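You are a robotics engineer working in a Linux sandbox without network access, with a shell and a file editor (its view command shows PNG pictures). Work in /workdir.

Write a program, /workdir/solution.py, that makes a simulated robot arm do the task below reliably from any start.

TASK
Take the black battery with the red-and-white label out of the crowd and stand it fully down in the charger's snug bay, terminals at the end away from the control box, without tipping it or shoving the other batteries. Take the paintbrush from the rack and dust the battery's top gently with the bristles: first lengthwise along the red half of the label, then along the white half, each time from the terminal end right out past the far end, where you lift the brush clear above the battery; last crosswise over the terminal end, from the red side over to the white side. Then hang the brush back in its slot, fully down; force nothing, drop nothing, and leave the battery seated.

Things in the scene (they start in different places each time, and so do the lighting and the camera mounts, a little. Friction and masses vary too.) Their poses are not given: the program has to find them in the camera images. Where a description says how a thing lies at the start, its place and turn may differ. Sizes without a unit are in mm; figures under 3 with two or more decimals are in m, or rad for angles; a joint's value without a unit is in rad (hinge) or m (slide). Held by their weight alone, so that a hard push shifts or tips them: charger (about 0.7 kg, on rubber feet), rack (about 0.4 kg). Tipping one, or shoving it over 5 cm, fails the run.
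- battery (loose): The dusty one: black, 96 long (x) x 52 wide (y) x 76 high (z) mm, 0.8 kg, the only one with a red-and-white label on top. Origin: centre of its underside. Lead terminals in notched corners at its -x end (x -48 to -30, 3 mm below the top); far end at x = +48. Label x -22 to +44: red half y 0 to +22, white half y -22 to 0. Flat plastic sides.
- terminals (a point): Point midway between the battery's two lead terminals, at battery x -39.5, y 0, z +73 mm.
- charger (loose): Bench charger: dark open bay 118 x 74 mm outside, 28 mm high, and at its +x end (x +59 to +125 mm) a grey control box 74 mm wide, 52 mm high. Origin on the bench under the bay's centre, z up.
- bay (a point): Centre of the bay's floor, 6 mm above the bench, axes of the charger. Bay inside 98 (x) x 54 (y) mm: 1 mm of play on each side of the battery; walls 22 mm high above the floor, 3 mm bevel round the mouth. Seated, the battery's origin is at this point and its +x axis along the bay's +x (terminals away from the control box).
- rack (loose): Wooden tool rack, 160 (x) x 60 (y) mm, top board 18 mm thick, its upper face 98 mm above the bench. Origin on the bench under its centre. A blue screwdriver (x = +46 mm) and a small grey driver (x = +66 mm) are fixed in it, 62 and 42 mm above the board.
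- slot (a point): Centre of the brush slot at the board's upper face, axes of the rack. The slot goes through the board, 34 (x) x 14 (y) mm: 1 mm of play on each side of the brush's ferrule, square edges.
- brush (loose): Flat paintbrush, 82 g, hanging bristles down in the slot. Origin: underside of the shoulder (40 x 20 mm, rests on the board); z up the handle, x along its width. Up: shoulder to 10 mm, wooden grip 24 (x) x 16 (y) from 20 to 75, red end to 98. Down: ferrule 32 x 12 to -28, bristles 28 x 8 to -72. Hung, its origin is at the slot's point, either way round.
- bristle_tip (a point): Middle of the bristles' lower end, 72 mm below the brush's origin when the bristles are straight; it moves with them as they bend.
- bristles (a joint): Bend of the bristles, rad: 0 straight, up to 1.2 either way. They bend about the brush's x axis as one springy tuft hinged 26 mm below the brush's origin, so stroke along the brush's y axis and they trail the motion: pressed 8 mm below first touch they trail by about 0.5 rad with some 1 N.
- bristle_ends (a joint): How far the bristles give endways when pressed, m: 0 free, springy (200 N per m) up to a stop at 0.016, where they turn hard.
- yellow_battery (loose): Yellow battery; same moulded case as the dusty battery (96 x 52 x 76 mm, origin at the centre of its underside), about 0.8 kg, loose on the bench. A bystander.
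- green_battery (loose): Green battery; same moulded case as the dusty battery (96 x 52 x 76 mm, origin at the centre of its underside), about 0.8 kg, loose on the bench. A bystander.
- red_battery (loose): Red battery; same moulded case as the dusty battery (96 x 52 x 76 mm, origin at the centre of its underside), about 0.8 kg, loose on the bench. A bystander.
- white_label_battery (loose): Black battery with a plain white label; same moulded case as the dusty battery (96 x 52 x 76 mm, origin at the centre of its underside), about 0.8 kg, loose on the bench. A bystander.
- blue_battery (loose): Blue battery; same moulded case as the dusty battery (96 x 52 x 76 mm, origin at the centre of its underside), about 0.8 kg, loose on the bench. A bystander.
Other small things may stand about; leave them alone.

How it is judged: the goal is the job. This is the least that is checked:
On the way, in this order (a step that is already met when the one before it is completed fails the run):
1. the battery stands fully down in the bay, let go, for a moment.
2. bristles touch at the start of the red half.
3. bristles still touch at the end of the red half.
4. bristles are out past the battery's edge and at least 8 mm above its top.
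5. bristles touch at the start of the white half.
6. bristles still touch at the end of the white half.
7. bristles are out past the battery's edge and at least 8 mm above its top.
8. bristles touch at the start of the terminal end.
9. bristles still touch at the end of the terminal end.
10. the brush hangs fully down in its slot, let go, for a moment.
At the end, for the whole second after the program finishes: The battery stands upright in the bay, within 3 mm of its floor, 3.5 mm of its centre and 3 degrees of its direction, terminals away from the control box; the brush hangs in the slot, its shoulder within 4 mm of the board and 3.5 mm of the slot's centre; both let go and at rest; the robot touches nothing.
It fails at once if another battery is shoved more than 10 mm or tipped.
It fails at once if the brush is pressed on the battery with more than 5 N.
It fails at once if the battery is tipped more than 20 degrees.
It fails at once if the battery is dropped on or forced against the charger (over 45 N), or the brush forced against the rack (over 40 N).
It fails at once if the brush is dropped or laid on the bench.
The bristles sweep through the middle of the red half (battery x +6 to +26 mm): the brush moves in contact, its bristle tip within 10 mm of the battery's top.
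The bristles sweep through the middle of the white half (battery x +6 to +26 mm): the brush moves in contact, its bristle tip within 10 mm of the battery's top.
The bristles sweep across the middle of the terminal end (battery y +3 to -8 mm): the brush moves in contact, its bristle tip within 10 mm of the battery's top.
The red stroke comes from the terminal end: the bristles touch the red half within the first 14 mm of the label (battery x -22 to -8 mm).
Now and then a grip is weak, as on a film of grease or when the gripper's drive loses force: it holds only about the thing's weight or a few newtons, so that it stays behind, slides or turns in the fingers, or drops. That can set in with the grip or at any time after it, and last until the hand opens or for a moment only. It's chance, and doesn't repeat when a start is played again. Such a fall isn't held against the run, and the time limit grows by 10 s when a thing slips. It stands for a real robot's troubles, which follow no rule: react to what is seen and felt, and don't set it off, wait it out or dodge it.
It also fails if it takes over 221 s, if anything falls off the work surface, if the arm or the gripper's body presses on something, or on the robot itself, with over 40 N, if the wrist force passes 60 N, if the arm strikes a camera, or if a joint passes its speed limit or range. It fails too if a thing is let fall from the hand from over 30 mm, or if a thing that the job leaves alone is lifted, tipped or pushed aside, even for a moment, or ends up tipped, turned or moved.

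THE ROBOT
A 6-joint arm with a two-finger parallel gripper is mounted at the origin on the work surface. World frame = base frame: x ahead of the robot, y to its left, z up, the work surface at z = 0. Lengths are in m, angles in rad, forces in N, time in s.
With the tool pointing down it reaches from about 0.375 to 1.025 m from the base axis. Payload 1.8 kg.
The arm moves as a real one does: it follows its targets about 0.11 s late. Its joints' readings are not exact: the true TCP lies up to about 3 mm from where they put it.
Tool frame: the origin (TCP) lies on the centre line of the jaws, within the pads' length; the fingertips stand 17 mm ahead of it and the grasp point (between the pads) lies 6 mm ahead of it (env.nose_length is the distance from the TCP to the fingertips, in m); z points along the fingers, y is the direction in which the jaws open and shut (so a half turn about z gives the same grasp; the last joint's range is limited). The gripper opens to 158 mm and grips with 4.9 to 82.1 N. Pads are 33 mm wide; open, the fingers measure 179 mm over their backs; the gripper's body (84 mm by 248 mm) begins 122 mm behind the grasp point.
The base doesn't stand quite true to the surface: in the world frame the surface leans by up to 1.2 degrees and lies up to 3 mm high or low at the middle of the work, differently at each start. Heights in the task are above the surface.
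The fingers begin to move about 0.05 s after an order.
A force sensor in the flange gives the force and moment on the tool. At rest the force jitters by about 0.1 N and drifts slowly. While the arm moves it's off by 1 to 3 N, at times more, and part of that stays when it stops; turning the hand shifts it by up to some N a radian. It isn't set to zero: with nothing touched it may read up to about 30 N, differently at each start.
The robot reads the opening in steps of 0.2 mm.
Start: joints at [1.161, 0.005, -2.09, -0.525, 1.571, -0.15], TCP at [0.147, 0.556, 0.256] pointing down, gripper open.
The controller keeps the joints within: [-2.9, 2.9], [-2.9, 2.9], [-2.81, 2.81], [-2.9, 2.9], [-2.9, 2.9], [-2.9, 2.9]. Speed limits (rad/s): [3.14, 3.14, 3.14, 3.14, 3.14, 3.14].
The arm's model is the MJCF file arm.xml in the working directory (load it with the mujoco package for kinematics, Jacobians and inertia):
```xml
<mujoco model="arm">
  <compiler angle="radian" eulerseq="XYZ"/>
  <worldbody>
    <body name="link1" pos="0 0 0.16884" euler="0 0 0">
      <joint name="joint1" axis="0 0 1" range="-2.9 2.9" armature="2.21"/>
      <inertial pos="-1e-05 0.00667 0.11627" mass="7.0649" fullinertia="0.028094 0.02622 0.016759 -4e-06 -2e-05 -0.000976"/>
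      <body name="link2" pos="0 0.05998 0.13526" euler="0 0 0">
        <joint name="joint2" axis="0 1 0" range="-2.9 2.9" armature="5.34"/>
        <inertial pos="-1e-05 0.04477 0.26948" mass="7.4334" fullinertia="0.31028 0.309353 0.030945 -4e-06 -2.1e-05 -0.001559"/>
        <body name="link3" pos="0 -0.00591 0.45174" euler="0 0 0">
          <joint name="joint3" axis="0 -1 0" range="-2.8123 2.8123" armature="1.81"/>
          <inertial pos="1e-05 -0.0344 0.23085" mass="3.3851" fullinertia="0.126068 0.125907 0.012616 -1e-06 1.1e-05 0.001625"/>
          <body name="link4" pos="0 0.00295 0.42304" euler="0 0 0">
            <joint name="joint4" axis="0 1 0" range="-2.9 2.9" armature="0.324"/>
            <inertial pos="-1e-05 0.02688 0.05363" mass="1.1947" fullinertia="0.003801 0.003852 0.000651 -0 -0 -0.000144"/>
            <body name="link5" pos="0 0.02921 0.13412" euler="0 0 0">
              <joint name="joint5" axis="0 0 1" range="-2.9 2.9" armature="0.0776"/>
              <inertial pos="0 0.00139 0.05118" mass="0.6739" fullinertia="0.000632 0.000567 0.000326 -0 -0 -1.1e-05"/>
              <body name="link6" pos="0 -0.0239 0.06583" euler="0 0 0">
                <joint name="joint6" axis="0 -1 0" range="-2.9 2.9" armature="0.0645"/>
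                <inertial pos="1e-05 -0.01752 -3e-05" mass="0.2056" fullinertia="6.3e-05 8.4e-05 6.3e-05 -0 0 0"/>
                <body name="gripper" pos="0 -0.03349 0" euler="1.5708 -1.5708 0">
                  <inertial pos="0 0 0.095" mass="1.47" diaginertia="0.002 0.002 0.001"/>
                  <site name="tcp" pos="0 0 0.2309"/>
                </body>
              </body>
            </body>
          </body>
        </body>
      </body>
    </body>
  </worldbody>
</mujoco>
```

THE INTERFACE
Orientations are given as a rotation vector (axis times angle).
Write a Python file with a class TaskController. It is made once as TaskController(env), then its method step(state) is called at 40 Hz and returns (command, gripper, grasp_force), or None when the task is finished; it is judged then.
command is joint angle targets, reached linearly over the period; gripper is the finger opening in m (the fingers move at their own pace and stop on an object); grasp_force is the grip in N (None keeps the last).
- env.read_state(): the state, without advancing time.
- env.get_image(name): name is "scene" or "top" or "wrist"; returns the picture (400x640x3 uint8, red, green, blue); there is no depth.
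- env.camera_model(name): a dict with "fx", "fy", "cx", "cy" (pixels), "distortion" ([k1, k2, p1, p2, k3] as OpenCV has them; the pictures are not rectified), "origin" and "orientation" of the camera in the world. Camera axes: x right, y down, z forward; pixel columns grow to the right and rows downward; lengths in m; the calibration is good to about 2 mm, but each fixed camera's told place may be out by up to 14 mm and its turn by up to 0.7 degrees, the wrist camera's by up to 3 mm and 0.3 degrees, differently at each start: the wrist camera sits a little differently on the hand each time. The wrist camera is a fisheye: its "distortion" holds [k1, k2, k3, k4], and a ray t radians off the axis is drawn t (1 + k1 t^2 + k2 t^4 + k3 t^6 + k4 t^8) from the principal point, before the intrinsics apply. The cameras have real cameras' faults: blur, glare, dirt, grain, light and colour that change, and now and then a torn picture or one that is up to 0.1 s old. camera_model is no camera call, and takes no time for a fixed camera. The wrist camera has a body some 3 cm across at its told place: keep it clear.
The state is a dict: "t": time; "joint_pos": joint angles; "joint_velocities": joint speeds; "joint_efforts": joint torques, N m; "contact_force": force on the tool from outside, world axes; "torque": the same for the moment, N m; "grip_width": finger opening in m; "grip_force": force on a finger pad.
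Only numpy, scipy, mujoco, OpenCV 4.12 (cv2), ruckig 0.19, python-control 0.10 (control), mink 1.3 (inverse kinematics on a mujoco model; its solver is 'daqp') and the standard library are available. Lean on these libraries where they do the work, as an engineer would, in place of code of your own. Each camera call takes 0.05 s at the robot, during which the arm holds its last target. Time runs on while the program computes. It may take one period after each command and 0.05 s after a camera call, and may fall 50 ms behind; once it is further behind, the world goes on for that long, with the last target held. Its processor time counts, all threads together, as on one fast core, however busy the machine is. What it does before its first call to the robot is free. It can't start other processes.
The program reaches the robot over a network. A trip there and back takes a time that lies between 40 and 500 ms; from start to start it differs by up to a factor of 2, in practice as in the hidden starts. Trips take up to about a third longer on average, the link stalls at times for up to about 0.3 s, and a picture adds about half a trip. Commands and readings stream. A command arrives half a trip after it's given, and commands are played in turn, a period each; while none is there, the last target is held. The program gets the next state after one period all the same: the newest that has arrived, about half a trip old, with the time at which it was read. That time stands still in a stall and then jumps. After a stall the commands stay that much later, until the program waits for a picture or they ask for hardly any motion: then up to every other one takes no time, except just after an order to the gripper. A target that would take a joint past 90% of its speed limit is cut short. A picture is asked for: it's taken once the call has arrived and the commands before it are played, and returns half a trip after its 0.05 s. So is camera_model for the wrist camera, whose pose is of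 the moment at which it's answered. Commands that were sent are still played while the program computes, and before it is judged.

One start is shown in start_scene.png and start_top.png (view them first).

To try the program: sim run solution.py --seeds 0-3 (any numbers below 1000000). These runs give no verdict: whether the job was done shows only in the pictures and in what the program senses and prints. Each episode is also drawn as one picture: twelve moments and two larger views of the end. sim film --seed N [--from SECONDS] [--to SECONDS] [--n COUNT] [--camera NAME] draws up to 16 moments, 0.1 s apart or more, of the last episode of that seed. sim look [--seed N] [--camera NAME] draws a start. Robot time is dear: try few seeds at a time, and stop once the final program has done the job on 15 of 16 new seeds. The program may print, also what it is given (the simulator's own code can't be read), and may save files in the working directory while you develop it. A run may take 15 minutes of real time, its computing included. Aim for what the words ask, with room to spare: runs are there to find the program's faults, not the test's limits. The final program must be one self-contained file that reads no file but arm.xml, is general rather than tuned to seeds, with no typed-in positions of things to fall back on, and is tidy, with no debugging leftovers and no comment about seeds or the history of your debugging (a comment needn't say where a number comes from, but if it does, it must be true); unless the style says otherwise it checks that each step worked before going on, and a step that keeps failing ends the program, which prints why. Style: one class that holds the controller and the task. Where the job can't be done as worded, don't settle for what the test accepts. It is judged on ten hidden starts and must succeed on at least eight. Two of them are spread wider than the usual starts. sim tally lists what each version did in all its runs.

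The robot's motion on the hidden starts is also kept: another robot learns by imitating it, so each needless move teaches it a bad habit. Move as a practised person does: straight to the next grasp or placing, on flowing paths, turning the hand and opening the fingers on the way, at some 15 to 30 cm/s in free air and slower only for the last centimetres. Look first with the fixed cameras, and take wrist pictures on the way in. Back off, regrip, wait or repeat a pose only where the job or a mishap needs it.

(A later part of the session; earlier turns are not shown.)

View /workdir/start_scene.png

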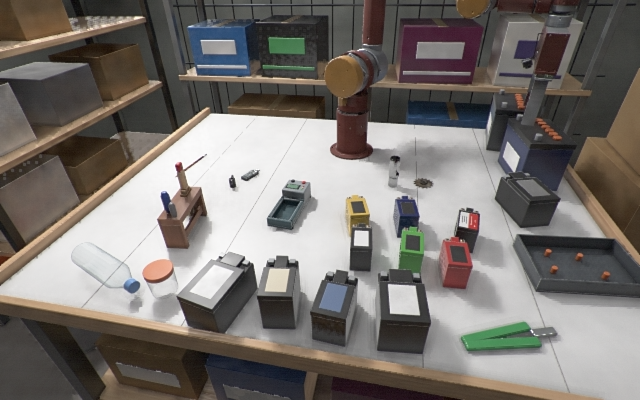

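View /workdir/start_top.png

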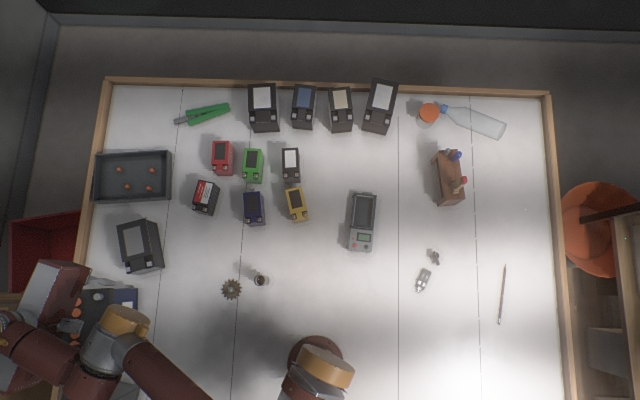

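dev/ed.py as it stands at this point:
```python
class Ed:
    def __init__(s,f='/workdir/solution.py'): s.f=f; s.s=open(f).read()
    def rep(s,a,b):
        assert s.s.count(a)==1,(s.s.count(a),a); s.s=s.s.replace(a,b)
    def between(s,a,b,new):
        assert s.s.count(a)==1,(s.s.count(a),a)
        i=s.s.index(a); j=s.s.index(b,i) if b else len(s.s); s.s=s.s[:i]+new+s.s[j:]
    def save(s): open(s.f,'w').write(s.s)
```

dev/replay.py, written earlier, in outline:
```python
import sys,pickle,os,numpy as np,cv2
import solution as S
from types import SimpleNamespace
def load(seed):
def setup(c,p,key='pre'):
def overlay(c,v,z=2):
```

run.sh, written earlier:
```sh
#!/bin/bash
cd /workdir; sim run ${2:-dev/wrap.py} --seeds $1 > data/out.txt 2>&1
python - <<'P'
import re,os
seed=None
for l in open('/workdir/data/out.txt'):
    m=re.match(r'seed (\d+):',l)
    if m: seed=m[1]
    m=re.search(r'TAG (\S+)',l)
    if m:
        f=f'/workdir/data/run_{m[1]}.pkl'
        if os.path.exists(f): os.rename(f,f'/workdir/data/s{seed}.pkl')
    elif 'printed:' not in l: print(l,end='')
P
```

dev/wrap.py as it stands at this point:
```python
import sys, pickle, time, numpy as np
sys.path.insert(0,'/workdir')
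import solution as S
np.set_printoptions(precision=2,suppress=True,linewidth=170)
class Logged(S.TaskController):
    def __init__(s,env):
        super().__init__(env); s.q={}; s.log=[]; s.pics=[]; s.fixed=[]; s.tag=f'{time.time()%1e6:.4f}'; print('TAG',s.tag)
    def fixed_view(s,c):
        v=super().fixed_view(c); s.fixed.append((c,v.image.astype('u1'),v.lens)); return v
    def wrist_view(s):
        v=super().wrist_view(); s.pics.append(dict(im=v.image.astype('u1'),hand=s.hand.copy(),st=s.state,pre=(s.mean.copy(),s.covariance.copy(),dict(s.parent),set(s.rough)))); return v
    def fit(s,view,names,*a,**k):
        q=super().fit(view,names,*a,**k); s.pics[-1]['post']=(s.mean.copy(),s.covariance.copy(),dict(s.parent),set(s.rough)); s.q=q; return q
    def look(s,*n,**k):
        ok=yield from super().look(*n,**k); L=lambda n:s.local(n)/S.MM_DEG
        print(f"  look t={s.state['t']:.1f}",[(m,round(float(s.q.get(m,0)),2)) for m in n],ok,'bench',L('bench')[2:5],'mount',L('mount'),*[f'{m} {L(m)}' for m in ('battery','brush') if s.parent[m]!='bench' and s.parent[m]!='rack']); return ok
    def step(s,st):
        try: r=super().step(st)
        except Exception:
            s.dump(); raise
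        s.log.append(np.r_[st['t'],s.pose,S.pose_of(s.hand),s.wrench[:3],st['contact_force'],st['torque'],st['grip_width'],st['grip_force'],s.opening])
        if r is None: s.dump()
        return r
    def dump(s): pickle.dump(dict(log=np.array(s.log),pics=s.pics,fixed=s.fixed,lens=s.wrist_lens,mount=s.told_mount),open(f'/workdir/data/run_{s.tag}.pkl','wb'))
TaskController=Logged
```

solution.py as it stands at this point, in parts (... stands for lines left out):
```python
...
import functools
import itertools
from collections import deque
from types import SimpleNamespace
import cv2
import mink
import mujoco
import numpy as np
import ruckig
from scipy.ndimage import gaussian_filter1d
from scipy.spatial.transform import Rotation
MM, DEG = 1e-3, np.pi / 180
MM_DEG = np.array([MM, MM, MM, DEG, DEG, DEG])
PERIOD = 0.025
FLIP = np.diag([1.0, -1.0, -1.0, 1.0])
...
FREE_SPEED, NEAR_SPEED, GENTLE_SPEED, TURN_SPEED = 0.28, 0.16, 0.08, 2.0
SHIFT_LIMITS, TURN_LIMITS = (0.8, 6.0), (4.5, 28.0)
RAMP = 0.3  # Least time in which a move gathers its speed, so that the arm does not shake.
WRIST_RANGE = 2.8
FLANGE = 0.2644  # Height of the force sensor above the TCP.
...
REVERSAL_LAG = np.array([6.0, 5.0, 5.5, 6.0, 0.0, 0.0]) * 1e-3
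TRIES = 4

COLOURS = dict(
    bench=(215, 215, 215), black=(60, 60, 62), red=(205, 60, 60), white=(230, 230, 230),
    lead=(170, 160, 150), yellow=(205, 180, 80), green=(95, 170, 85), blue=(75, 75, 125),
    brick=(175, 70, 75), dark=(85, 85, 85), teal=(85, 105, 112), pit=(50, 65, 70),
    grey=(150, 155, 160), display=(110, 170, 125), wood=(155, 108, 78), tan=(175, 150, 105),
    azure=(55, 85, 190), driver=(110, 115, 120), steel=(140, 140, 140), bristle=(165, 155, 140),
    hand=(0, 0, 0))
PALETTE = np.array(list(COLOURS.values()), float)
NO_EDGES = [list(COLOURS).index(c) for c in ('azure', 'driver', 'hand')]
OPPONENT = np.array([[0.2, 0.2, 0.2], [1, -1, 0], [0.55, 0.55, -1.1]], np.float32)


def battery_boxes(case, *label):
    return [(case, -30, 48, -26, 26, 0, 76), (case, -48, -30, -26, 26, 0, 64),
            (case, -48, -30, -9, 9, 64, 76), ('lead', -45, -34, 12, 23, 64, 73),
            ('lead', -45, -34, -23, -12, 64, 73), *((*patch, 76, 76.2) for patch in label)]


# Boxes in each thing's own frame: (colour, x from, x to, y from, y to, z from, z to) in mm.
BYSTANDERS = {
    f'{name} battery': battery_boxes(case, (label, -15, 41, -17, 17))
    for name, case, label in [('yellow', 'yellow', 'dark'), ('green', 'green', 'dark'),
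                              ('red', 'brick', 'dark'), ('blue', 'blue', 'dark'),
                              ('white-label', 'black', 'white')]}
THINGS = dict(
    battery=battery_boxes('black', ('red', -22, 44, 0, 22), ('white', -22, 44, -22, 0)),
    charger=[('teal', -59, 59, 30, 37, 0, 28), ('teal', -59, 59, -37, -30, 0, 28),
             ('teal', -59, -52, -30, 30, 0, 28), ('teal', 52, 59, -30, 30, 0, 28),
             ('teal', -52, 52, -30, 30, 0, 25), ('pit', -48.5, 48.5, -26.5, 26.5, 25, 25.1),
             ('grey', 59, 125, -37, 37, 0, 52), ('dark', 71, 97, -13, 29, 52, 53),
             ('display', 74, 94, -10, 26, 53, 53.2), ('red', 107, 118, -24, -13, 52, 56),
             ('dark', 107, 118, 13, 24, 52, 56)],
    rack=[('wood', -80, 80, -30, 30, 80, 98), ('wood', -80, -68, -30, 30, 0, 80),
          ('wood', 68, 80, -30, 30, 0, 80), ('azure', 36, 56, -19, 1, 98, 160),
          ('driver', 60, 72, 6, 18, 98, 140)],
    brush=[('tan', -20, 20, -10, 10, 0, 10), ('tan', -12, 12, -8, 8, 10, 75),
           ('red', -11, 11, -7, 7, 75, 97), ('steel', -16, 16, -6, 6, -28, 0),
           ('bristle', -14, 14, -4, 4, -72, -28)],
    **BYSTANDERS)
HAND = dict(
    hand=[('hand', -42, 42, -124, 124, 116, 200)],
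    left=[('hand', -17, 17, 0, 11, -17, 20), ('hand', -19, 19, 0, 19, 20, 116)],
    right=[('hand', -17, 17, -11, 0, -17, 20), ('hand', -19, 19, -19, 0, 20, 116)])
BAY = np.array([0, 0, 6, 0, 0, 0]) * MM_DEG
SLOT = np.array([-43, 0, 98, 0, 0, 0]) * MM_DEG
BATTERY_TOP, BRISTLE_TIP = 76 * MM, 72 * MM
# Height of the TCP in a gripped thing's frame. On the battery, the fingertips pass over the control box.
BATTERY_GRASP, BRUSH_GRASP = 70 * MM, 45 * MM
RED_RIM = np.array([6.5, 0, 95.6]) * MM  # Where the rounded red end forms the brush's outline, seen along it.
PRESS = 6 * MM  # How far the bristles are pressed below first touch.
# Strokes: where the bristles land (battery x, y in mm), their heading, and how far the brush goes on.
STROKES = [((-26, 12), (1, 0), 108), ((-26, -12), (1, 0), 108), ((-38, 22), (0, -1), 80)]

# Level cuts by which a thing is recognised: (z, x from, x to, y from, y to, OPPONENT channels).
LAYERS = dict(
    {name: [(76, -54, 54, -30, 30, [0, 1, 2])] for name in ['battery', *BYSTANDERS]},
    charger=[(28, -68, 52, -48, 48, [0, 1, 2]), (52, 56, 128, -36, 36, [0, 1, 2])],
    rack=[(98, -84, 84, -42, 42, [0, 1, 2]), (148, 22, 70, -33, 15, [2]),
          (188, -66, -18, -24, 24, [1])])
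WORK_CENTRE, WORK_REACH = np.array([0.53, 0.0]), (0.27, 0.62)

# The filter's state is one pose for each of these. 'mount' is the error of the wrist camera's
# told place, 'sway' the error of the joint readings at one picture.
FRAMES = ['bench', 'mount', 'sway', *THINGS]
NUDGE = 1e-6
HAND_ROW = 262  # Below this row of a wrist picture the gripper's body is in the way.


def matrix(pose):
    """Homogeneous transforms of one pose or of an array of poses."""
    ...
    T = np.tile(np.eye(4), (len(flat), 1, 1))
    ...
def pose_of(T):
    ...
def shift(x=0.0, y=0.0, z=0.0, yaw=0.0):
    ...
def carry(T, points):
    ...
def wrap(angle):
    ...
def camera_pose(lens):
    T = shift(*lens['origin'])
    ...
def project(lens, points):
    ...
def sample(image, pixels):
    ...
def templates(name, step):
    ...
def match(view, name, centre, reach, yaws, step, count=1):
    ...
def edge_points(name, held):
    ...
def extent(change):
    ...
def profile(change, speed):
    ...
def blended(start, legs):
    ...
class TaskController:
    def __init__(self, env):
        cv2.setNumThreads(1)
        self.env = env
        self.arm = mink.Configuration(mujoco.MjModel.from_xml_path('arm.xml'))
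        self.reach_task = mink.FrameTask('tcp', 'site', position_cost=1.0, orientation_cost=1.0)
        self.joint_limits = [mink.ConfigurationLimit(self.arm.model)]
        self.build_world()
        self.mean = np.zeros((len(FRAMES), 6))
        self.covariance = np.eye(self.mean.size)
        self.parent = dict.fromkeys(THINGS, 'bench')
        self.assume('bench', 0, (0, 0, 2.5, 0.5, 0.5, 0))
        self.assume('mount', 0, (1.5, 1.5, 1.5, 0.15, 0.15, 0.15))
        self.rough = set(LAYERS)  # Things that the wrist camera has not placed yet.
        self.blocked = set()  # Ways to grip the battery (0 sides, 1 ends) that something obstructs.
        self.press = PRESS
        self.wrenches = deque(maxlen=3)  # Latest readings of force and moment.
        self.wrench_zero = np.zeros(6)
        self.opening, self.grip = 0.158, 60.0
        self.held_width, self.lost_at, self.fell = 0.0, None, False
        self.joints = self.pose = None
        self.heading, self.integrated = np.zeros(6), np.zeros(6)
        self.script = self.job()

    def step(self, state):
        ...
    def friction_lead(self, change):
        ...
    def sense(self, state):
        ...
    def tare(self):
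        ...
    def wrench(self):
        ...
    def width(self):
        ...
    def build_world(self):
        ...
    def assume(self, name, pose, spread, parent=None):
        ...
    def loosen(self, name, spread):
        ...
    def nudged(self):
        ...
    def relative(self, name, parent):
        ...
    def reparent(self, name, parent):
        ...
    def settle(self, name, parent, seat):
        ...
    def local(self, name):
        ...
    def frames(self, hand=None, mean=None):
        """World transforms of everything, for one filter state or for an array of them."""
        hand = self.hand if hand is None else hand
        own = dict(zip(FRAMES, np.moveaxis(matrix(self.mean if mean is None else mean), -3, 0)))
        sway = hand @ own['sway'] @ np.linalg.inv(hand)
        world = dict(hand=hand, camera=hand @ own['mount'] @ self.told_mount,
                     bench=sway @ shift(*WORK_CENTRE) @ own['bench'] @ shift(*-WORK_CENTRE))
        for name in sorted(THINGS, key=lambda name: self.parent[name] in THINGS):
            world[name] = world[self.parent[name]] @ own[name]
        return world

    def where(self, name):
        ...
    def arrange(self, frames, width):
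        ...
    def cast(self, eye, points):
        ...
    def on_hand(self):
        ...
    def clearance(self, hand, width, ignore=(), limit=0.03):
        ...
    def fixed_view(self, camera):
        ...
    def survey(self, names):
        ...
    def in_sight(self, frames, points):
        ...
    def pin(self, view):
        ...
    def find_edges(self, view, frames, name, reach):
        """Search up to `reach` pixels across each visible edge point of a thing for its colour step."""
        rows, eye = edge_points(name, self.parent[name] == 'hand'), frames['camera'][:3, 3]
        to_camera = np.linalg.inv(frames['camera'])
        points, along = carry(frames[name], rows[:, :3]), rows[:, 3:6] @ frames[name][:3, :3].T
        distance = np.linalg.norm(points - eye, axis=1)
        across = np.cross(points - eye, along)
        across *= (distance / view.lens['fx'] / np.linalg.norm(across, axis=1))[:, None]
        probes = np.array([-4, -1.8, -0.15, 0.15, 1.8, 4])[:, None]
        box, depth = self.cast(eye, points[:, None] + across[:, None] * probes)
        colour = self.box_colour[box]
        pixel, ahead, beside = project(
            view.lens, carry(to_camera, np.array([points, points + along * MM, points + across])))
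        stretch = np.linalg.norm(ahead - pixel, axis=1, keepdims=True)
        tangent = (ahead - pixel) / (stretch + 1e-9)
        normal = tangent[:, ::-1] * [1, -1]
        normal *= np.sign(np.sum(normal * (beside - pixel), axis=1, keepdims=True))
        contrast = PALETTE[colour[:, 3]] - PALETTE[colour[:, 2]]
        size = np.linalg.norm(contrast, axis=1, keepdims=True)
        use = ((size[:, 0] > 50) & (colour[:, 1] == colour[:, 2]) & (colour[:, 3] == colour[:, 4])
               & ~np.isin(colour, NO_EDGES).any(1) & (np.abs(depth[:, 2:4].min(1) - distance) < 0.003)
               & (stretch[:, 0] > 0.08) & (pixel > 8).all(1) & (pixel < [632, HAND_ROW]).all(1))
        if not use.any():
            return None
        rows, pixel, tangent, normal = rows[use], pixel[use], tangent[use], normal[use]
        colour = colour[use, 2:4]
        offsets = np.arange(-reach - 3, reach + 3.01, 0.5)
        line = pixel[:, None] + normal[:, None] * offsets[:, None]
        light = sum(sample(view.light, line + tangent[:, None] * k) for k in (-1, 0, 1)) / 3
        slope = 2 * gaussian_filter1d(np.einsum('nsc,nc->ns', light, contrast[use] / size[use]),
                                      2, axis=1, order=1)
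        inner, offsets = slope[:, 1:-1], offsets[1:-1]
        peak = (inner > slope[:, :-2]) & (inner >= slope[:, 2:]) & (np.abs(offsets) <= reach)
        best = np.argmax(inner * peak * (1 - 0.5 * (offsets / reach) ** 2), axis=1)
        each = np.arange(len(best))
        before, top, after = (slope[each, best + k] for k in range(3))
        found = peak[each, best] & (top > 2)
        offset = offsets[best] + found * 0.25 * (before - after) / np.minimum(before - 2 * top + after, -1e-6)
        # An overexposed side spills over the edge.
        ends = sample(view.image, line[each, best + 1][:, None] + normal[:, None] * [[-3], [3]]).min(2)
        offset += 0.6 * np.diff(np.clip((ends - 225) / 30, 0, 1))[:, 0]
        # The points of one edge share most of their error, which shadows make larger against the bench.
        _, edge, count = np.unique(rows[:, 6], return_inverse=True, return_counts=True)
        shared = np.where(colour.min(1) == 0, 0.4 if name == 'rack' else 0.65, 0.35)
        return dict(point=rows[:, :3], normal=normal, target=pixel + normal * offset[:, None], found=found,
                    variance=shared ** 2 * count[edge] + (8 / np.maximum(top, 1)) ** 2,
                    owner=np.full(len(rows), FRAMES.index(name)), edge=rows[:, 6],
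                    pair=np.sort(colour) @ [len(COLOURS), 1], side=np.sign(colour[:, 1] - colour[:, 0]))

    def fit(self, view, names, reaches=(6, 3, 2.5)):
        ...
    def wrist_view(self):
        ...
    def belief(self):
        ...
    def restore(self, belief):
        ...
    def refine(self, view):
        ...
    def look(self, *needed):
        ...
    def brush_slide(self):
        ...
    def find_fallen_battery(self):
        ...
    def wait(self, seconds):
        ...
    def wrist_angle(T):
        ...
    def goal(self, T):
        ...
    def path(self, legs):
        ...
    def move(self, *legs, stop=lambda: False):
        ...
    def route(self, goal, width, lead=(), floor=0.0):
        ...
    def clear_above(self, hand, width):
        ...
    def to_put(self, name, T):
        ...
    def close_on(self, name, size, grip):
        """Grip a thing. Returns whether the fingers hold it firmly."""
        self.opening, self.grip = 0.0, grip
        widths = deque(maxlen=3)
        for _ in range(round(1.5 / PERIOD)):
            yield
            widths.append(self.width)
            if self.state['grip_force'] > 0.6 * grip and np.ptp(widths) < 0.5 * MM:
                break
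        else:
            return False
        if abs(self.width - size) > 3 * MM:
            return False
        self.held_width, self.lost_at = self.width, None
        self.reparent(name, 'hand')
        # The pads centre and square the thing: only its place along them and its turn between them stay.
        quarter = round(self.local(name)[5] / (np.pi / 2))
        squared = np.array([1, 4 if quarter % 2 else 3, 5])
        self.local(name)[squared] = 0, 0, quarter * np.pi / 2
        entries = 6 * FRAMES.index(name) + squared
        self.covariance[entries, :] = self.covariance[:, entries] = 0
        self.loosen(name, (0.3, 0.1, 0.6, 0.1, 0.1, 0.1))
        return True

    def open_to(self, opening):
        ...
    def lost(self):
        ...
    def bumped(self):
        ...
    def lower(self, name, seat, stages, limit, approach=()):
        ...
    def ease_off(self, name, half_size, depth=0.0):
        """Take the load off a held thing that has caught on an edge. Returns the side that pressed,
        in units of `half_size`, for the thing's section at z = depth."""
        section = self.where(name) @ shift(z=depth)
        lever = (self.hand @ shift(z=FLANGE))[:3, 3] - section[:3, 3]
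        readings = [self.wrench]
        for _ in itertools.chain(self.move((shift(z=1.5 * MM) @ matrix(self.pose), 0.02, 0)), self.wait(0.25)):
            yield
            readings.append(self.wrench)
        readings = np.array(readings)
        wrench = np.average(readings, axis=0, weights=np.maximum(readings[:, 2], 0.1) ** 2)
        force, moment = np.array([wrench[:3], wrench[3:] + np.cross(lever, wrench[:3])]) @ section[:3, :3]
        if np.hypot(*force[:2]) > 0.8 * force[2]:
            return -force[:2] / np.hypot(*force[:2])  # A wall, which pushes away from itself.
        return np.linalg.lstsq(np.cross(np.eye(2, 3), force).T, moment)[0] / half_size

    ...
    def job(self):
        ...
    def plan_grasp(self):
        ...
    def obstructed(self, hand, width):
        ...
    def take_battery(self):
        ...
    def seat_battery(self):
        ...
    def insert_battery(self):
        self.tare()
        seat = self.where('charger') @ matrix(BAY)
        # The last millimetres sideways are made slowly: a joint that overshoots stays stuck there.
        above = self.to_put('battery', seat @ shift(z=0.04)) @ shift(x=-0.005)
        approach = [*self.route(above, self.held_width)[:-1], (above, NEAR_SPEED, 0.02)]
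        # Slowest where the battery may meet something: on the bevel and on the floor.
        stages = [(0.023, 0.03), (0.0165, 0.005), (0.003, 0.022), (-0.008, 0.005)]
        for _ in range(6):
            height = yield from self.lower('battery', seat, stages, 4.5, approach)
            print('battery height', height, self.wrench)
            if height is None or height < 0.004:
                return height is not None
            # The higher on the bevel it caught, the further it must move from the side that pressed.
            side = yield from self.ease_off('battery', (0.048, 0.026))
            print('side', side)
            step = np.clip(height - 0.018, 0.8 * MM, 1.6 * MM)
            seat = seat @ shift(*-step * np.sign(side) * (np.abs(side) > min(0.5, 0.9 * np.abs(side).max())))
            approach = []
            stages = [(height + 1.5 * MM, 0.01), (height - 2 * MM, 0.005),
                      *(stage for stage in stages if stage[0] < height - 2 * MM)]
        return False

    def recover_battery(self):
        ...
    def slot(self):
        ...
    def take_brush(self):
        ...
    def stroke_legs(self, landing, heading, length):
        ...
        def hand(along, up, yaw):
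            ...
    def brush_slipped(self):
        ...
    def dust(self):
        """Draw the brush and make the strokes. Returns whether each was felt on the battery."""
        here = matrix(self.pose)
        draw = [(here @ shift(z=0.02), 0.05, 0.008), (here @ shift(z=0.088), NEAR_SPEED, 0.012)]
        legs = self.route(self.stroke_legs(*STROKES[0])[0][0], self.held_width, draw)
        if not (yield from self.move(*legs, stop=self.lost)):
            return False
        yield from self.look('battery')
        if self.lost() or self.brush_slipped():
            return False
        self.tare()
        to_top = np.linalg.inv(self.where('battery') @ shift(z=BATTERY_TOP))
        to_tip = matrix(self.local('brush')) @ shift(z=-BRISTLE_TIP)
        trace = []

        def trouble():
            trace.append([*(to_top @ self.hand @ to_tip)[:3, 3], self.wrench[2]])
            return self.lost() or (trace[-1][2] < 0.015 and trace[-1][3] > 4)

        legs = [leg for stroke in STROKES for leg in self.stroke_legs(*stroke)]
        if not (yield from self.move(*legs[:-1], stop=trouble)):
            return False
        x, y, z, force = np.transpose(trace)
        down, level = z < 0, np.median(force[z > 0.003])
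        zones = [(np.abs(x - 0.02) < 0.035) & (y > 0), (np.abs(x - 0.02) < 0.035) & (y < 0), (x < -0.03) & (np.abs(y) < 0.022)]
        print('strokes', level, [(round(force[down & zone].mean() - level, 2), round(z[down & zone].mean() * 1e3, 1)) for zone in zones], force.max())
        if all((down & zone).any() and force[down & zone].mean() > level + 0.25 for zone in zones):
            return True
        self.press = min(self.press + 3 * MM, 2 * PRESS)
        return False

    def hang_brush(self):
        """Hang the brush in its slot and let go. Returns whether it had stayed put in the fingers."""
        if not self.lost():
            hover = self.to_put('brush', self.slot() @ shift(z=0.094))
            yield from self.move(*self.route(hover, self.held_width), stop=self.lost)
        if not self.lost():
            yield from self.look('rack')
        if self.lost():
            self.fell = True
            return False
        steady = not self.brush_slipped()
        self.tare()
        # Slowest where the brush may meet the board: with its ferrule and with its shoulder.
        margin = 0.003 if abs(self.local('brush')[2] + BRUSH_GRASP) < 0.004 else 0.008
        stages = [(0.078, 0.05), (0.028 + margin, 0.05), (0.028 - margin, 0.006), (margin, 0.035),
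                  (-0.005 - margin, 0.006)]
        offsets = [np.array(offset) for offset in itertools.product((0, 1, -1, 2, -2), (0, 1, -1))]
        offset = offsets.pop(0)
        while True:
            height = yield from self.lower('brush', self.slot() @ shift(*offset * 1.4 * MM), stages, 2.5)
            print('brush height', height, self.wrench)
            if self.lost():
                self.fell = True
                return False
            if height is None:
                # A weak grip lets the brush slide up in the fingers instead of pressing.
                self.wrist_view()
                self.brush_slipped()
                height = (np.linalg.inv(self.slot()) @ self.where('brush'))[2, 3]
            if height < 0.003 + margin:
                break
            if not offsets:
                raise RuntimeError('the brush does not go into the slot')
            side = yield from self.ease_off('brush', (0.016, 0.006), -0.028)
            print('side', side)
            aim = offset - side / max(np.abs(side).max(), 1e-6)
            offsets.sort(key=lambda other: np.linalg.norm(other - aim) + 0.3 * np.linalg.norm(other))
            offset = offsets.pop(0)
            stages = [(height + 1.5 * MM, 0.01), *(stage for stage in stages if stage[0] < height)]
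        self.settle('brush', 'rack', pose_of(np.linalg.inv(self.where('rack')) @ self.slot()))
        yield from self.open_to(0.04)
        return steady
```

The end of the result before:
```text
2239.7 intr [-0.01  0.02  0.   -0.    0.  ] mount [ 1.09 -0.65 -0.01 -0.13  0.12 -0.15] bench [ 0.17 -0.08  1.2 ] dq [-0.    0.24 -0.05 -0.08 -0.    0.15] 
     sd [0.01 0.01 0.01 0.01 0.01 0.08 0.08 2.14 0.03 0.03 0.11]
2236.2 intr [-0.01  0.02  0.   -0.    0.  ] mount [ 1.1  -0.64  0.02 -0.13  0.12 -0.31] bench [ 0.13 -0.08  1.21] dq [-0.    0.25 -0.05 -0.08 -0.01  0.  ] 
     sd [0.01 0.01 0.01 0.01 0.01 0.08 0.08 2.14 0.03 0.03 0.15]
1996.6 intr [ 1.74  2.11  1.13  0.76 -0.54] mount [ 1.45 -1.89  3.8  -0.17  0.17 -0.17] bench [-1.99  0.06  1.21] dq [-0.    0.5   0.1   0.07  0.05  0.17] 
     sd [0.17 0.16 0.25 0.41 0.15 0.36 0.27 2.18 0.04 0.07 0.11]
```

```bash
cd /workdir/dev; python - <<'E'
from ed import Ed
e=Ed(); rep,between=e.rep,e.between
rep("FRAMES = ['bench', 'mount', 'sway', *THINGS]","FRAMES = ['bench', 'mount', 'sway', *THINGS, 'lens']")
rep("""one pose for each of these. 'mount' is the error of the wrist camera's
# told place, 'sway' the error of the joint readings at one picture.""","""one pose for each of these. 'mount' is the error of the wrist camera's
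# told place and 'sway' that of the joint readings at one picture. The x of 'lens' is the share by
# which the wrist camera's focal length exceeds the told one.""")
rep("""        world = dict(hand=hand, camera=hand @ own['mount'] @ self.told_mount,
""","""        zoom = np.eye(4) + own['lens'][..., :1, 3:] * np.diag([1, 1, 0, 0])
        world = dict(hand=hand, camera=hand @ own['mount'] @ self.told_mount @ np.linalg.inv(zoom),
""")
rep("        self.rough = set(LAYERS)","        self.assume('lens', 0, (15, 0, 0, 0, 0, 0))\n        self.rough = set(LAYERS)")
rep("""        self.held_width, self.lost_at = self.width, None
        self.reparent(name, 'hand')
        # The pads centre and square the thing: only its place along them and its turn between them stay.
""","""        self.held_width, self.lost_at = self.width, None
        self.attach(name)
        return True

    def attach(self, name):
        \"\"\"The pads centre and square a thing: only its place along them and its turn between them stay.\"\"\"
        self.reparent(name, 'hand')
""")
rep("(0.3, 0.1, 0.6, 0.1, 0.1, 0.1))\n        return True\n","(0.3, 0.1, 0.6, 0.1, 0.1, 0.1))\n")
rep("for c in ('azure', 'driver', 'hand')]","for c in ('azure', 'driver', 'grey', 'hand')]  # Rounded, or in the way.")
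rep("('dark', 71, 97, -13, 29, 52, 53),","('panel', 63, 121, -33, 33, 52, 52.1), ('dark', 71, 97, -13, 29, 52, 53),")
rep("grey=(150, 155, 160),","grey=(150, 155, 160), panel=(150, 155, 160),")
e.save()
E
cat > rp2.py <<'E'
from replay import *
def redo(s,lens=(0,15),mount=None,last=False,verbose=True):
    d,c=load(s); L=d['log']; P=d['pics']; m,_,par,r=P[0]['pre']
    for n in S.LAYERS: c.assume(n,m[S.FRAMES.index(n)],(8,8,3 if n in S.BYSTANDERS else .4,.1,.1,3))
    c.assume('brush',S.SLOT,(.5,.5,.1,.1,.1,.5),'rack'); c.assume('lens',(lens[0]*1e-3,0,0,0,0,0),(lens[1],0,0,0,0,0))
    if mount is not None: c.local('mount')[:]=mount*S.MM_DEG
    def see(p):
        c.hand=p['hand']; c.state=p['st']; im=p['im'].astype('f4'); c.view=SimpleNamespace(image=im,light=255*(im/255)**2.2,lens=c.wrist_lens); return c.refine(c.view)
    see(P[0]); i=np.argmax(L[:,23]>36); c.hand=S.matrix(L[i+1,7:13]); c.held_width=.096; c.attach('battery')
    q=see(P[1]); seen=c.to_put('battery',c.where('charger')@S.matrix(S.BAY)); k=np.flatnonzero((L[:,23]>36)&(L[:,22]>.09)&(L[:,15]>4.5)&(L[:,9]<seen[2,3]+.006))
    out=[c.local('lens')[0]*1e3,c.local('mount')/S.MM_DEG,(c.local('bench')/S.MM_DEG)[2:5],(c.local('battery')/S.MM_DEG)[:4].copy(),'floor',(L[k[0],9]-seen[2,3])*1e3 if len(k) else 0]
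    setup(c2:=load(s)[1],(dict(P[1],post=(np.vstack([P[1]['post'][0],np.zeros(6)])[:len(S.FRAMES)],c.covariance,*P[1]['post'][2:]))),'post'); old=c2.to_put('battery',c2.where('charger')@S.matrix(S.BAY))
    out+=['vs old',S.pose_of(np.linalg.inv(old)@seen)[[0,1,2,5]]/S.MM_DEG[[0,1,2,5]]]
    if 'felt' in P[-1]:
        c.loosen('charger',(3,3,0,0,0,1)); see(P[-1]); seen=c.to_put('battery',c.where('charger')@S.matrix(S.BAY)@S.shift(z=.007)); out+=['felt',(S.pose_of(np.linalg.inv(P[-1]['felt'])@seen)/S.MM_DEG)[:2]]
    print(s,*[np.round(o,2) if not isinstance(o,str) else o for o in out])
if __name__=='__main__':
  for lens in ((0,.01),(0,20),(20,.01)):
    print(lens)
    for s in range(1,7): redo(s,lens)
E
cd ..; python dev/rp2.py
```

```text
(0, 0.01)
1 -0.0 [ 0.09 -1.04 -0.1  -0.03  0.08 -0.05] [ 0.27 -0.33  0.02] [ -0.74   0.   -68.83  -0.31] floor 1.98 vs old [ 0.16  0.01 -0.81 -0.16]
2 -0.0 [ 1.38  1.37 -0.64  0.05  0.02  0.03] [ 1.77 -0.07 -0.26] [  1.18  -0.   -68.18  -0.01] floor -0.27 vs old [ 0.11  0.08 -0.48 -0.09]
3 0.0 [ 0.03  0.72 -0.65  0.07 -0.    0.08] [ 1.8   0.06 -0.63] [ -0.09  -0.01 -68.46   0.  ] floor -0.85 vs old [ 0.23  0.46 -1.42 -0.37] felt [1.76 0.54]
4 -0.0 [ 0.02  1.07 -0.16 -0.01 -0.13  0.07] [0.47 0.1  0.11] [  0.77  -0.   -69.96  -0.1 ] floor 0 vs old [ 0.21  0.09 -1.21 -0.06]
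5 -0.0 [ 0.07  1.46 -0.37 -0.02 -0.04  0.01] [ 1.02  0.19 -0.26] [  0.68  -0.01 -67.71   0.29] floor -0.69 vs old [ 0.06  0.07 -0.12 -0.03] felt [1.79 0.01]
6 0.0 [ 0.02  1.89 -0.59 -0.03 -0.08  0.04] [1.7  0.31 0.08] [  0.86  -0.01 -68.58   0.02] floor 0 vs old [ 0.21 -0.01 -1.35 -0.01]
(0, 20)
1 -2.96 [ 0.13 -1.04 -0.25 -0.03  0.08 -0.04] [ 0.68 -0.34  0.03] [ -0.62   0.   -68.43  -0.32] floor 1.91 vs old [ 0.27 -0.03 -0.74 -0.17]
2 -0.9 [ 1.35  1.37 -0.7   0.04  0.02  0.03] [ 1.93 -0.07 -0.26] [  1.2   -0.   -68.01  -0.01] floor -0.29 vs old [ 0.12  0.08 -0.47 -0.09]
3 4.39 [ 0.05  0.71 -0.4   0.07 -0.    0.08] [ 1.11  0.06 -0.67] [ -0.25  -0.01 -69.13   0.01] floor -0.77 vs old [ 0.13  0.44 -1.5  -0.36] felt [1.69 0.49]
4 -2.93 [ 0.    1.07 -0.32 -0.01 -0.13  0.07] [0.91 0.11 0.09] [  0.9   -0.   -69.44  -0.09] floor 0 vs old [ 0.28  0.04 -1.24 -0.07]
5 -3.1 [ 0.05  1.49 -0.56 -0.02 -0.04  0.01] [ 1.54  0.21 -0.26] [  0.84  -0.01 -67.15   0.3 ] floor -0.68 vs old [ 0.1   0.05 -0.14 -0.04] felt [ 1.83 -0.09]
6 3.52 [ 0.04  1.86 -0.48 -0.02 -0.09  0.04] [1.38 0.31 0.13] [  0.88  -0.01 -68.85   0.02] floor 0 vs old [ 0.02  0.11 -1.53 -0.02]
(20, 0.01)
1 20.0 [ 0.09 -1.03  0.96 -0.04  0.09 -0.05] [-2.69 -0.29  0.01] [ -1.43   0.   -71.74  -0.25] floor 2.31 vs old [-0.46  0.27 -1.13 -0.12]
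2 20.0 [1.74 1.41 0.5  0.07 0.01 0.03] [-1.41 -0.16 -0.39] [  0.62  -0.   -71.43  -0.07] floor 0.01 vs old [-0.36  0.26 -0.76 -0.03]
3 20.0 [ 0.06  0.72  0.51  0.08 -0.01  0.06] [-1.43  0.06 -0.78] [ -0.91  -0.01 -71.6    0.02] floor -0.5 vs old [-0.19  0.45 -1.77 -0.32] felt [1.44 0.41]
4 20.0 [ 0.04  1.08  0.89  0.01 -0.14  0.07] [-2.45 -0.02  0.11] [ -0.28  -0.01 -73.55  -0.21] floor 0 vs old [-0.33  0.55 -0.46  0.04]
5 20.0 [ 0.02  1.52  0.74 -0.03 -0.06  0.  ] [-2.07  0.14 -0.27] [ -0.26  -0.01 -70.91   0.24] floor -0.6 vs old [-0.41  0.4  -0.22 -0.02] felt [1.46 0.32]
6 20.0 [ 0.01  1.85  0.36 -0.02 -0.09  0.05] [-0.96  0.25  0.24] [  0.09  -0.01 -71.56  -0.04] floor 0 vs old [-0.34  0.56 -1.24 -0.07]
```

```bash
cd /workdir/dev; python - <<'E'
from ed import Ed
e=Ed(); rep,between=e.rep,e.between
rep("*THINGS, 'lens']","*THINGS]")
rep(""" The x of 'lens' is the share by
# which the wrist camera's focal length exceeds the told one.""","")
rep("""        zoom = np.eye(4) + own['lens'][..., :1, 3:] * np.diag([1, 1, 0, 0])
""","")
rep(" @ np.linalg.inv(zoom),",",")
rep("        self.assume('lens', 0, (15, 0, 0, 0, 0, 0))\n","")
rep("0.4 if name == 'rack' else 0.65, 0.35)","0.4 if name == 'rack' else 0.8, 0.35)")
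rep("PRESS = 6 * MM","BAY_BIAS = 1.4 * MM  # How much too far along the hand's x the wrist camera puts the bay, as felt at its walls.\nPRESS = 6 * MM")
rep("""        seat = self.where('charger') @ matrix(BAY)
        # The last""","""        seat = shift(*-BAY_BIAS * self.hand[:3, 0]) @ self.where('charger') @ matrix(BAY)
        # The last""")
between("        for _ in itertools.chain(self.move((shift(z=1.5","        readings = np.array(readings)","""        for _ in self.move((shift(z=2 * MM) @ matrix(self.pose), 0.02, 0)):
            yield
            readings.append(self.wrench)
        for _ in self.wait(1.5):
            if self.wrench[2] < 2:
                break
            self.pose[2] += 3 * MM * PERIOD
            yield
            readings.append(self.wrench)
""")
rep("self.ease_off('battery', (0.048, 0.026))","self.ease_off('battery', (0.034, 0.012))")
rep("min(0.5, 0.9 *","min(1, 0.9 *")
rep("""        in units of `half_size`, for""","""        in units of `scale`, for"""); e.s=e.s.replace("half_size","scale")
rep("""        steady = not self.brush_slipped()
""","""        steady = not self.brush_slipped()
        print('vs memory', pose_of(np.linalg.inv(self.memory) @ self.to_put('brush', self.slot())) / MM_DEG)
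""")
rep("        here = matrix(self.pose)\n","        here = matrix(self.pose)\n        self.memory = self.hand\n")
e.save()
E
cd ..; dev/run.sh 4,6 dev/probe3.py | cut -c1-200 | grep -v push
```

```text
seed 4: ran (31.59 s, 1.23 s of it while the program computed)
  peaks (forces smoothed over 0.04 s; joint_speed as a share of its limit): {'wrist_N': 15.35, 'joint_speed': 0.54}
      look t=5.0 [('battery', 0.7)] None bench [-0.02  0.04  0.13] mount [ 0.06 -0.11  0.01 -0.01  0.   -0.01]
      look t=9.9 [('battery', 0.88), ('charger', 0.79)] None bench [-0.05  0.21  0.07] mount [ 0.01  1.09  0.03 -0.01 -0.15  0.06] battery [  1.27  -0.   -69.26   0.01   0.   -90.03]
    battery height 0.020644933680913014 [-2.89  0.9   5.15  0.22  0.88  0.03]
    side [-1.2   0.21]
    battery height 0.003271109202497611 [-0.72  1.23  5.08  0.29  0.36  0.15]
       free [ 1.5  -1.27  1.91]
       free [-0.6   2.65  1.7 ]
      look t=30.2 [('battery', 0.81), ('charger', 0.8)] None bench [-0.02  0.21  0.03] mount [ 0.01  1.11  0.02 -0.02 -0.17  0.08] battery [  1.35  -0.   -69.02  -0.02   0.   -90.04]
    SEEN-FELT [ 1.14 -0.4  -3.4   0.03 -0.02 -1.09]
    Stopped: probe done
seed 6: ran (30.62 s, 1.33 s of it while the program computed)
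  peaks (forces smoothed over 0.04 s; joint_speed as a share of its limit): {'wrist_N': 13.46, 'joint_speed': 0.51}
      look t=4.5 [('battery', 0.88)] None bench [1.29 0.2  0.15] mount [-0.01 -0.09 -0.47 -0.02 -0.   -0.01]
      look t=9.1 [('battery', 0.95), ('charger', 0.9)] None bench [2.5  0.23 0.11] mount [-0.01  1.9  -0.89 -0.02 -0.08  0.04] battery [  0.48  -0.01 -68.36  -0.05   0.01 -90.03]
    battery height 0.018141945458085295 [-2.55  0.36  4.61  0.23  0.72  0.06]
    side [-1.33 -0.67]
    battery height 0.0010411159912869991 [-2.12  1.06  4.68  0.29  0.96 -0.02]
       free [ 1.82  0.31 -0.96]
       free [-0.88  2.05  1.09]
      look t=29.2 [('battery', 0.93), ('charger', 0.86)] None bench [2.73 0.25 0.17] mount [-0.02  1.94 -0.97 -0.01 -0.09  0.08] battery [  0.62  -0.01 -67.88  -0.05   0.01 -90.04]
    SEEN-FELT [ 2.46  0.36 -1.46 -0.07  0.01 -0.97]
    Stopped: probe done
seed 4 drawn, picture: /workdir/pics/film_20_4.png
seed 6 drawn, picture: /workdir/pics/film_20_6.png
2 run
```

```bash
cd /workdir/dev; python - <<'E'
from ed import Ed
e=Ed(); rep,between=e.rep,e.between
rep("BAY_BIAS = 1.4","BAY_BIAS = 1.5")
rep("if height is None or height < 0.004:","if height is None or height < 0.006:")
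rep("[(0.023, 0.03), (0.0165, 0.005), (0.003, 0.022),","[(0.0235, 0.03), (0.0165, 0.005), (0.004, 0.022),")
e.save()
w=Ed('/workdir/dev/wrap.py'); w.between("        print(f\"  look","    def step","""        print(f"  look t={s.state['t']:.1f}",*[f'{m} {s.q.get(m,0):.2f}' for m in n],'bench',L('bench')[2:5],*[f'{m} {L(m)}' for m in ('battery',) if s.parent[m]=='hand'])\n"""); w.save()
E
cd ..; dev/run.sh 7-14 | cut -c1-200 | sed 's/np.float64//g; s/(forces smoothed.*limit)//' | grep -v drawn
```

```text
seed 7: ran (39.93 s, 1.43 s of it while the program computed)
  peaks : {'wrist_N': 10.92, 'joint_speed': 0.64}
      look t=4.6 battery 0.86 bench [ 2.24  0.55 -0.06]
      look t=9.5 battery 0.89 charger 0.78 bench [ 4.44  0.5  -0.37] battery [  1.14  -0.   -67.91  -0.18  -0.01 -90.02]
    battery height -0.0025287217814227566 [-2.74  0.28  4.65  0.28  0.75  0.06]
      look t=17.8 rack 0.97 bench [ 3.93  0.76 -0.56]
    hung slide -0.0066479890361505565
      look t=22.8 battery 0.82 bench [ 3.97  0.75 -0.56]
    slide -0.0032413427263304467
    strokes -0.05533576090837884 [((1.33), (-5.4)), ((1.05), (-5.4)), ((1.17), (-5.7))] 1.9349130201225877
      look t=33.4 rack 1.00 bench [ 3.85  0.75 -0.6 ]
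    slide -0.0012681510849965139
    vs memory [-1.    0.76 -0.1  -0.04  0.03 -0.39]
    brush height -2.554323329476138e-05 [-0.26  0.49  2.79  0.2   0.11  0.  ]
seed 8: ran (67.86 s, 1.62 s of it while the program computed)
  peaks : {'wrist_N': 33.48, 'joint_speed': 0.64}
      look t=4.8 battery 0.74 bench [ 0.78  0.13 -0.14]
      look t=9.4 battery 0.81 charger 0.79 bench [ 0.31  0.23 -0.31] battery [  0.28  -0.   -70.01  -0.    -0.   -90.03]
    battery height 0.009114617269295128 [-0.77  0.36  4.54  0.14  0.22  0.28]
    side [-0.2  -0.83]
    battery height 0.0038719719485720903 [-3.87  1.73  6.53  0.49  1.34  0.11]
      look t=16.9 rack 0.89 bench [ 1.9  -0.09  0.22]
    hung slide -0.008165891813366919
      look t=21.6 battery 0.74 bench [ 1.94 -0.12  0.2 ]
    slide -0.004520386413046885
    strokes -0.03799162106680942 [((0.79), (-5.3)), ((0.92), (-5.4)), ((0.88), (-5.4))] 1.5295238587176865
      look t=32.0 rack 0.84 bench [ 2.06 -0.14  0.16]
    slide -0.0050009418237934155
    vs memory [-0.16  0.03 -4.96 -0.03 -0.01 -0.05]
    brush height 0.03275760375279299 [-0.51  0.51  2.61  0.16  0.15  0.  ]
    side [ 0.47 -0.65]
    brush height 0.0048751828818983795 [-0.6   0.16  2.93  0.16  0.16 -0.  ]
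      look t=42.7 battery 0.69 bench [ 2.14 -0.17  0.16]
    slide -0.0020025033307447568
    strokes -0.18709227234512404 [((1.15), (-5.3)), ((1.4), (-5.3)), ((1.31), (-5.4))] 1.9852017918865474
      look t=53.1 rack 0.87 bench [ 2.16 -0.18  0.13]
    slide -0.002512886386516349
    vs memory [ 0.21 -0.84 -1.44 -0.07 -0.   -0.06]
    brush height 0.02929039205714952 [-0.67  0.42  2.81  0.2   0.17  0.  ]
    side [1.01 1.34]
    brush height 0.029307130154504077 [-0.5   0.27  3.24  0.24  0.21  0.01]
    side [-0.17  2.94]
    brush height 0.029323014617909413 [-1.14  0.94  3.77  0.4   0.3   0.01]
    side [0.42 2.07]
    brush height 0.029313241479834953 [-0.99  0.62  3.86  0.28  0.28  0.01]
    side [0.24 2.52]
    brush height 0.029328171141145387 [-2.07  0.61  3.41  0.39  0.58  0.01]
    side [0.62 2.76]
    brush height 0.0014025393123011931 [-1.77  0.93  3.38  0.4   0.45  0.01]
seed 9: ran (3.18 s, 1.16 s of it while the program computed)
  peaks : {'wrist_N': 2.59, 'joint_speed': 0.01}
    Stopped: there is no room to grip the battery
seed 10: ran (41.79 s, 1.52 s of it while the program computed)
  peaks : {'wrist_N': 15.06, 'joint_speed': 0.66}
      look t=5.0 battery 0.82 bench [-0.99 -0.1   0.1 ]
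      look t=9.9 battery 0.94 charger 0.91 bench [ 0.95 -0.18  0.18] battery [  0.27   0.01 -67.87  -0.17   0.01 -89.99]
    battery height 0.01726934197065281 [-2.01 -0.07  4.96  0.18  0.66  0.02]
    side [-1.14 -1.01]
    battery height -0.0005437561135097461 [-1.92 -0.58  5.29  0.26  0.96  0.05]
      look t=19.2 rack 1.00 bench [ 0.96 -0.03  0.26]
    hung slide -0.0026381866060221585
      look t=24.4 battery 0.80 bench [ 0.9  -0.02  0.22]
    slide -0.0017388276350810503
    strokes -0.12340515619206371 [((1.27), (-5.4)), ((0.9), (-5.4)), ((0.9), (-5.4))] 2.1818205815453027
      look t=35.3 rack 1.00 bench [ 0.89 -0.02  0.22]
    slide -0.00027253759211251266
    vs memory [-0.26  0.42 -0.1  -0.    0.02 -0.22]
    brush height 8.06042527338735e-05 [-0.52  1.08  3.5   0.34  0.12  0.01]
seed 11: ran (50.61 s, 1.62 s of it while the program computed)
  peaks : {'wrist_N': 14.71, 'joint_speed': 0.69}
      look t=5.7 battery 0.83 bench [-2.94 -0.19 -0.27]
      look t=10.8 battery 0.86 charger 0.80 bench [-1.87 -0.37 -0.4 ] battery [  0.49  -0.01 -68.6   -0.2    0.02 -90.  ]
    battery height 0.000248870178262975 [-1.92  1.06  4.8   0.27  0.44 -0.01]
      look t=18.3 rack 0.91 bench [-1.58 -0.36 -0.49]
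    hung slide -0.00716582603396455
      look t=23.0 battery 0.76 bench [-1.53 -0.35 -0.45]
    slide -0.00526617205724515
      look t=25.1 rack 0.92 bench [-1.6  -0.34 -0.52]
    slide -0.001008785031890485
    vs memory [-0.13 -0.19 -5.31  0.02 -0.02 -0.  ]
    brush height 0.005224419964074106 [-0.25  0.44  2.56  0.17  0.06 -0.  ]
      look t=34.2 battery 0.69 bench [-1.57 -0.35 -0.51]
    slide -0.0012646932296119897
    strokes -0.29084594938578157 [((1.2), (-5.3)), ((1.28), (-5.3)), ((1.04), (-5.5))] 1.6334269517253501
      look t=44.1 rack 0.91 bench [-1.58 -0.34 -0.58]
    slide -0.0025137081637899073
    vs memory [-0.12  0.66 -1.43  0.04 -0.    0.12]
    brush height 0.0013834421777494665 [-0.33  1.77  2.67  0.23  0.21 -0.  ]
seed 12: ran (53.33 s, 1.48 s of it while the program computed)
  peaks : {'wrist_N': 13.68, 'joint_speed': 0.68}
      look t=5.0 battery 0.72 bench [ 1.52  0.36 -0.03]
      look t=9.7 battery 0.87 charger 0.84 bench [ 3.31 -0.15  0.  ] battery [ -1.06  -0.   -71.91  -0.6    0.01 -89.98]
    battery height 0.0009323012566691026 [-3.24  1.95  6.18  0.51  0.87 -0.03]
      look t=17.0 rack 0.81 bench [ 4.05 -0.27 -0.07]
    hung slide -0.010158808883783675
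      look t=21.6 battery 0.72 bench [ 4.41 -0.39 -0.32]
    slide -0.007487110948768579
      look t=23.7 rack 0.81 bench [ 4.42 -0.39 -0.34]
    slide 0.0014589097802695395
    vs memory [-0.22 -0.72 -7.57 -0.05  0.   -0.23]
    brush height 0.007507079480608733 [-0.56  0.51  2.65  0.27  0.19 -0.02]
      look t=32.1 battery 0.68 bench [ 4.46 -0.43 -0.44]
    slide -0.0020201777753680967
    strokes -0.21852382470228848 [((0.87), (-5.4)), ((0.9), (-5.4)), ((0.89), (-5.3))] 1.512181307382117
      look t=42.3 rack 0.80 bench [ 4.48 -0.43 -0.46]
    slide -0.0010153468673160077
    vs memory [ 0.72  0.48 -2.09  0.04 -0.   -0.06]
    brush height 0.029781784505390055 [-1.3   1.1   2.55  0.19  0.18 -0.01]
    side [ 3.26 -2.24]
    brush height 0.0019246951494284736 [-1.14  0.89  2.7   0.14  0.19 -0.01]
seed 13: ran (66.29 s, 2.05 s of it while the program computed)
  peaks : {'wrist_N': 15.84, 'joint_speed': 0.67}
      look t=4.8 battery 0.82 bench [ 0.11 -0.04 -0.06]
      look t=9.4 battery 0.85 bench [0.88 0.13 0.11]
      look t=14.1 battery 0.91 charger 0.99 bench [ 1.99  0.13 -0.13] battery [ -0.67  -0.01 -67.83  -0.1    0.02 -90.02]
    battery height 0.0008004975454337952 [-2.17 -0.58  5.85  0.04  0.98  0.05]
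      look t=20.8 rack 1.00 bench [2.59 0.14 0.31]
    hung slide -0.0061530583416942695
      look t=25.6 battery 0.78 bench [2.73 0.13 0.36]
    slide -0.006028704146989932
      look t=27.6 rack 1.00 bench [2.81 0.13 0.45]
    slide 0.0029677054821294962
    vs memory [-1.21 -0.47 -6.09 -0.05  0.03 -0.15]
    brush height 0.033952321671048016 [-0.72  0.13  3.27  0.16  0.18 -0.  ]
    side [0.34 1.03]
    brush height 0.03395291112647236 [-0.42 -0.08  3.09  0.13  0.16  0.01]
    side [0.37 3.51]
    brush height 0.03402214209377376 [-0.5   0.25  3.05  0.13  0.15 -0.01]
    side [0.01 0.34]
    brush height 0.034004274127996253 [-0.93  0.19  2.54  0.13  0.15 -0.  ]
    side [0.65 0.85]
    brush height 0.03393264731835091 [-0.38 -0.14  2.85  0.14  0.2  -0.  ]
    side [-0.16 -0.24]
    brush height 0.006082237476889227 [-0.58  0.33  2.58  0.19  0.2  -0.01]
      look t=44.7 battery 0.74 bench [2.96 0.11 0.45]
    slide -0.001748217722969412
    strokes -0.06122167153288682 [((1.48), (-5.3)), ((1.46), (-5.3)), ((1.26), (-5.1))] 2.153668992389859
      look t=55.0 rack 1.00 bench [3.03 0.11 0.5 ]
    slide 0.0012225703118778606
    vs memory [ 0.1  -0.94 -1.7  -0.02 -0.02 -0.1 ]
    brush height 0.02943851543052424 [-0.17  0.44  2.89  0.14  0.1   0.  ]
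    side [-0.08  0.49]
    brush height 0.02948816017439894 [-0.38  0.69  2.99  0.21  0.11 -0.01]
    side [0.7  0.74]
    brush height 0.029531022048753616 [-0.29  0.19  2.75  0.14  0.13 -0.01]
    side [-0.21 -0.48]
    brush height 0.0016870399628540617 [-0.57  0.49  3.07  0.2   0.18  0.  ]
seed 14: ran (46.59 s, 1.69 s of it while the program computed)
  peaks : {'wrist_N': 10.69, 'joint_speed': 0.78}
      look t=4.2 battery 0.90 bench [-1.75 -0.49  0.02]
      look t=8.8 battery 0.91 charger 0.82 bench [ 0.23 -0.57 -0.03] battery [ -0.05  -0.01 -68.39  -0.18  -0.   -90.04]
    battery height 0.0008135029524477134 [-3.2   2.25  6.8   0.64  0.86  0.09]
      look t=15.8 rack 0.95 bench [ 0.77 -0.52 -0.01]
    hung slide -0.01065526468950419
      look t=20.4 battery 0.72 bench [ 1.07 -0.56 -0.01]
    slide -0.009489855882335061
      look t=22.3 rack 0.83 bench [ 1.09 -0.55 -0.02]
    slide 0.0017114987649403625
    vs memory [-1.03 -0.05 -9.54 -0.06 -0.   -0.08]
    brush height 0.009380873488415445 [-1.31  0.24  3.17  0.22  0.28  0.01]
      look t=30.4 battery 0.73 bench [ 1.34 -0.6  -0.1 ]
    slide -0.0032273349439094815
    strokes 0.22460615458180078 [((1.17), (-5.4)), ((1.48), (-5.4)), ((1.37), (-5.3))] 2.4150289430104372
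      look t=40.5 rack 0.83 bench [ 1.32 -0.56 -0.18]
    slide -0.001274892819978678
    vs memory [ 1.16 -1.02 -2.63  0.01 -0.05  0.25]
    brush height 0.0025978357642780364 [-1.08 -0.26  2.8   0.14  0.37  0.01]
8 run
```

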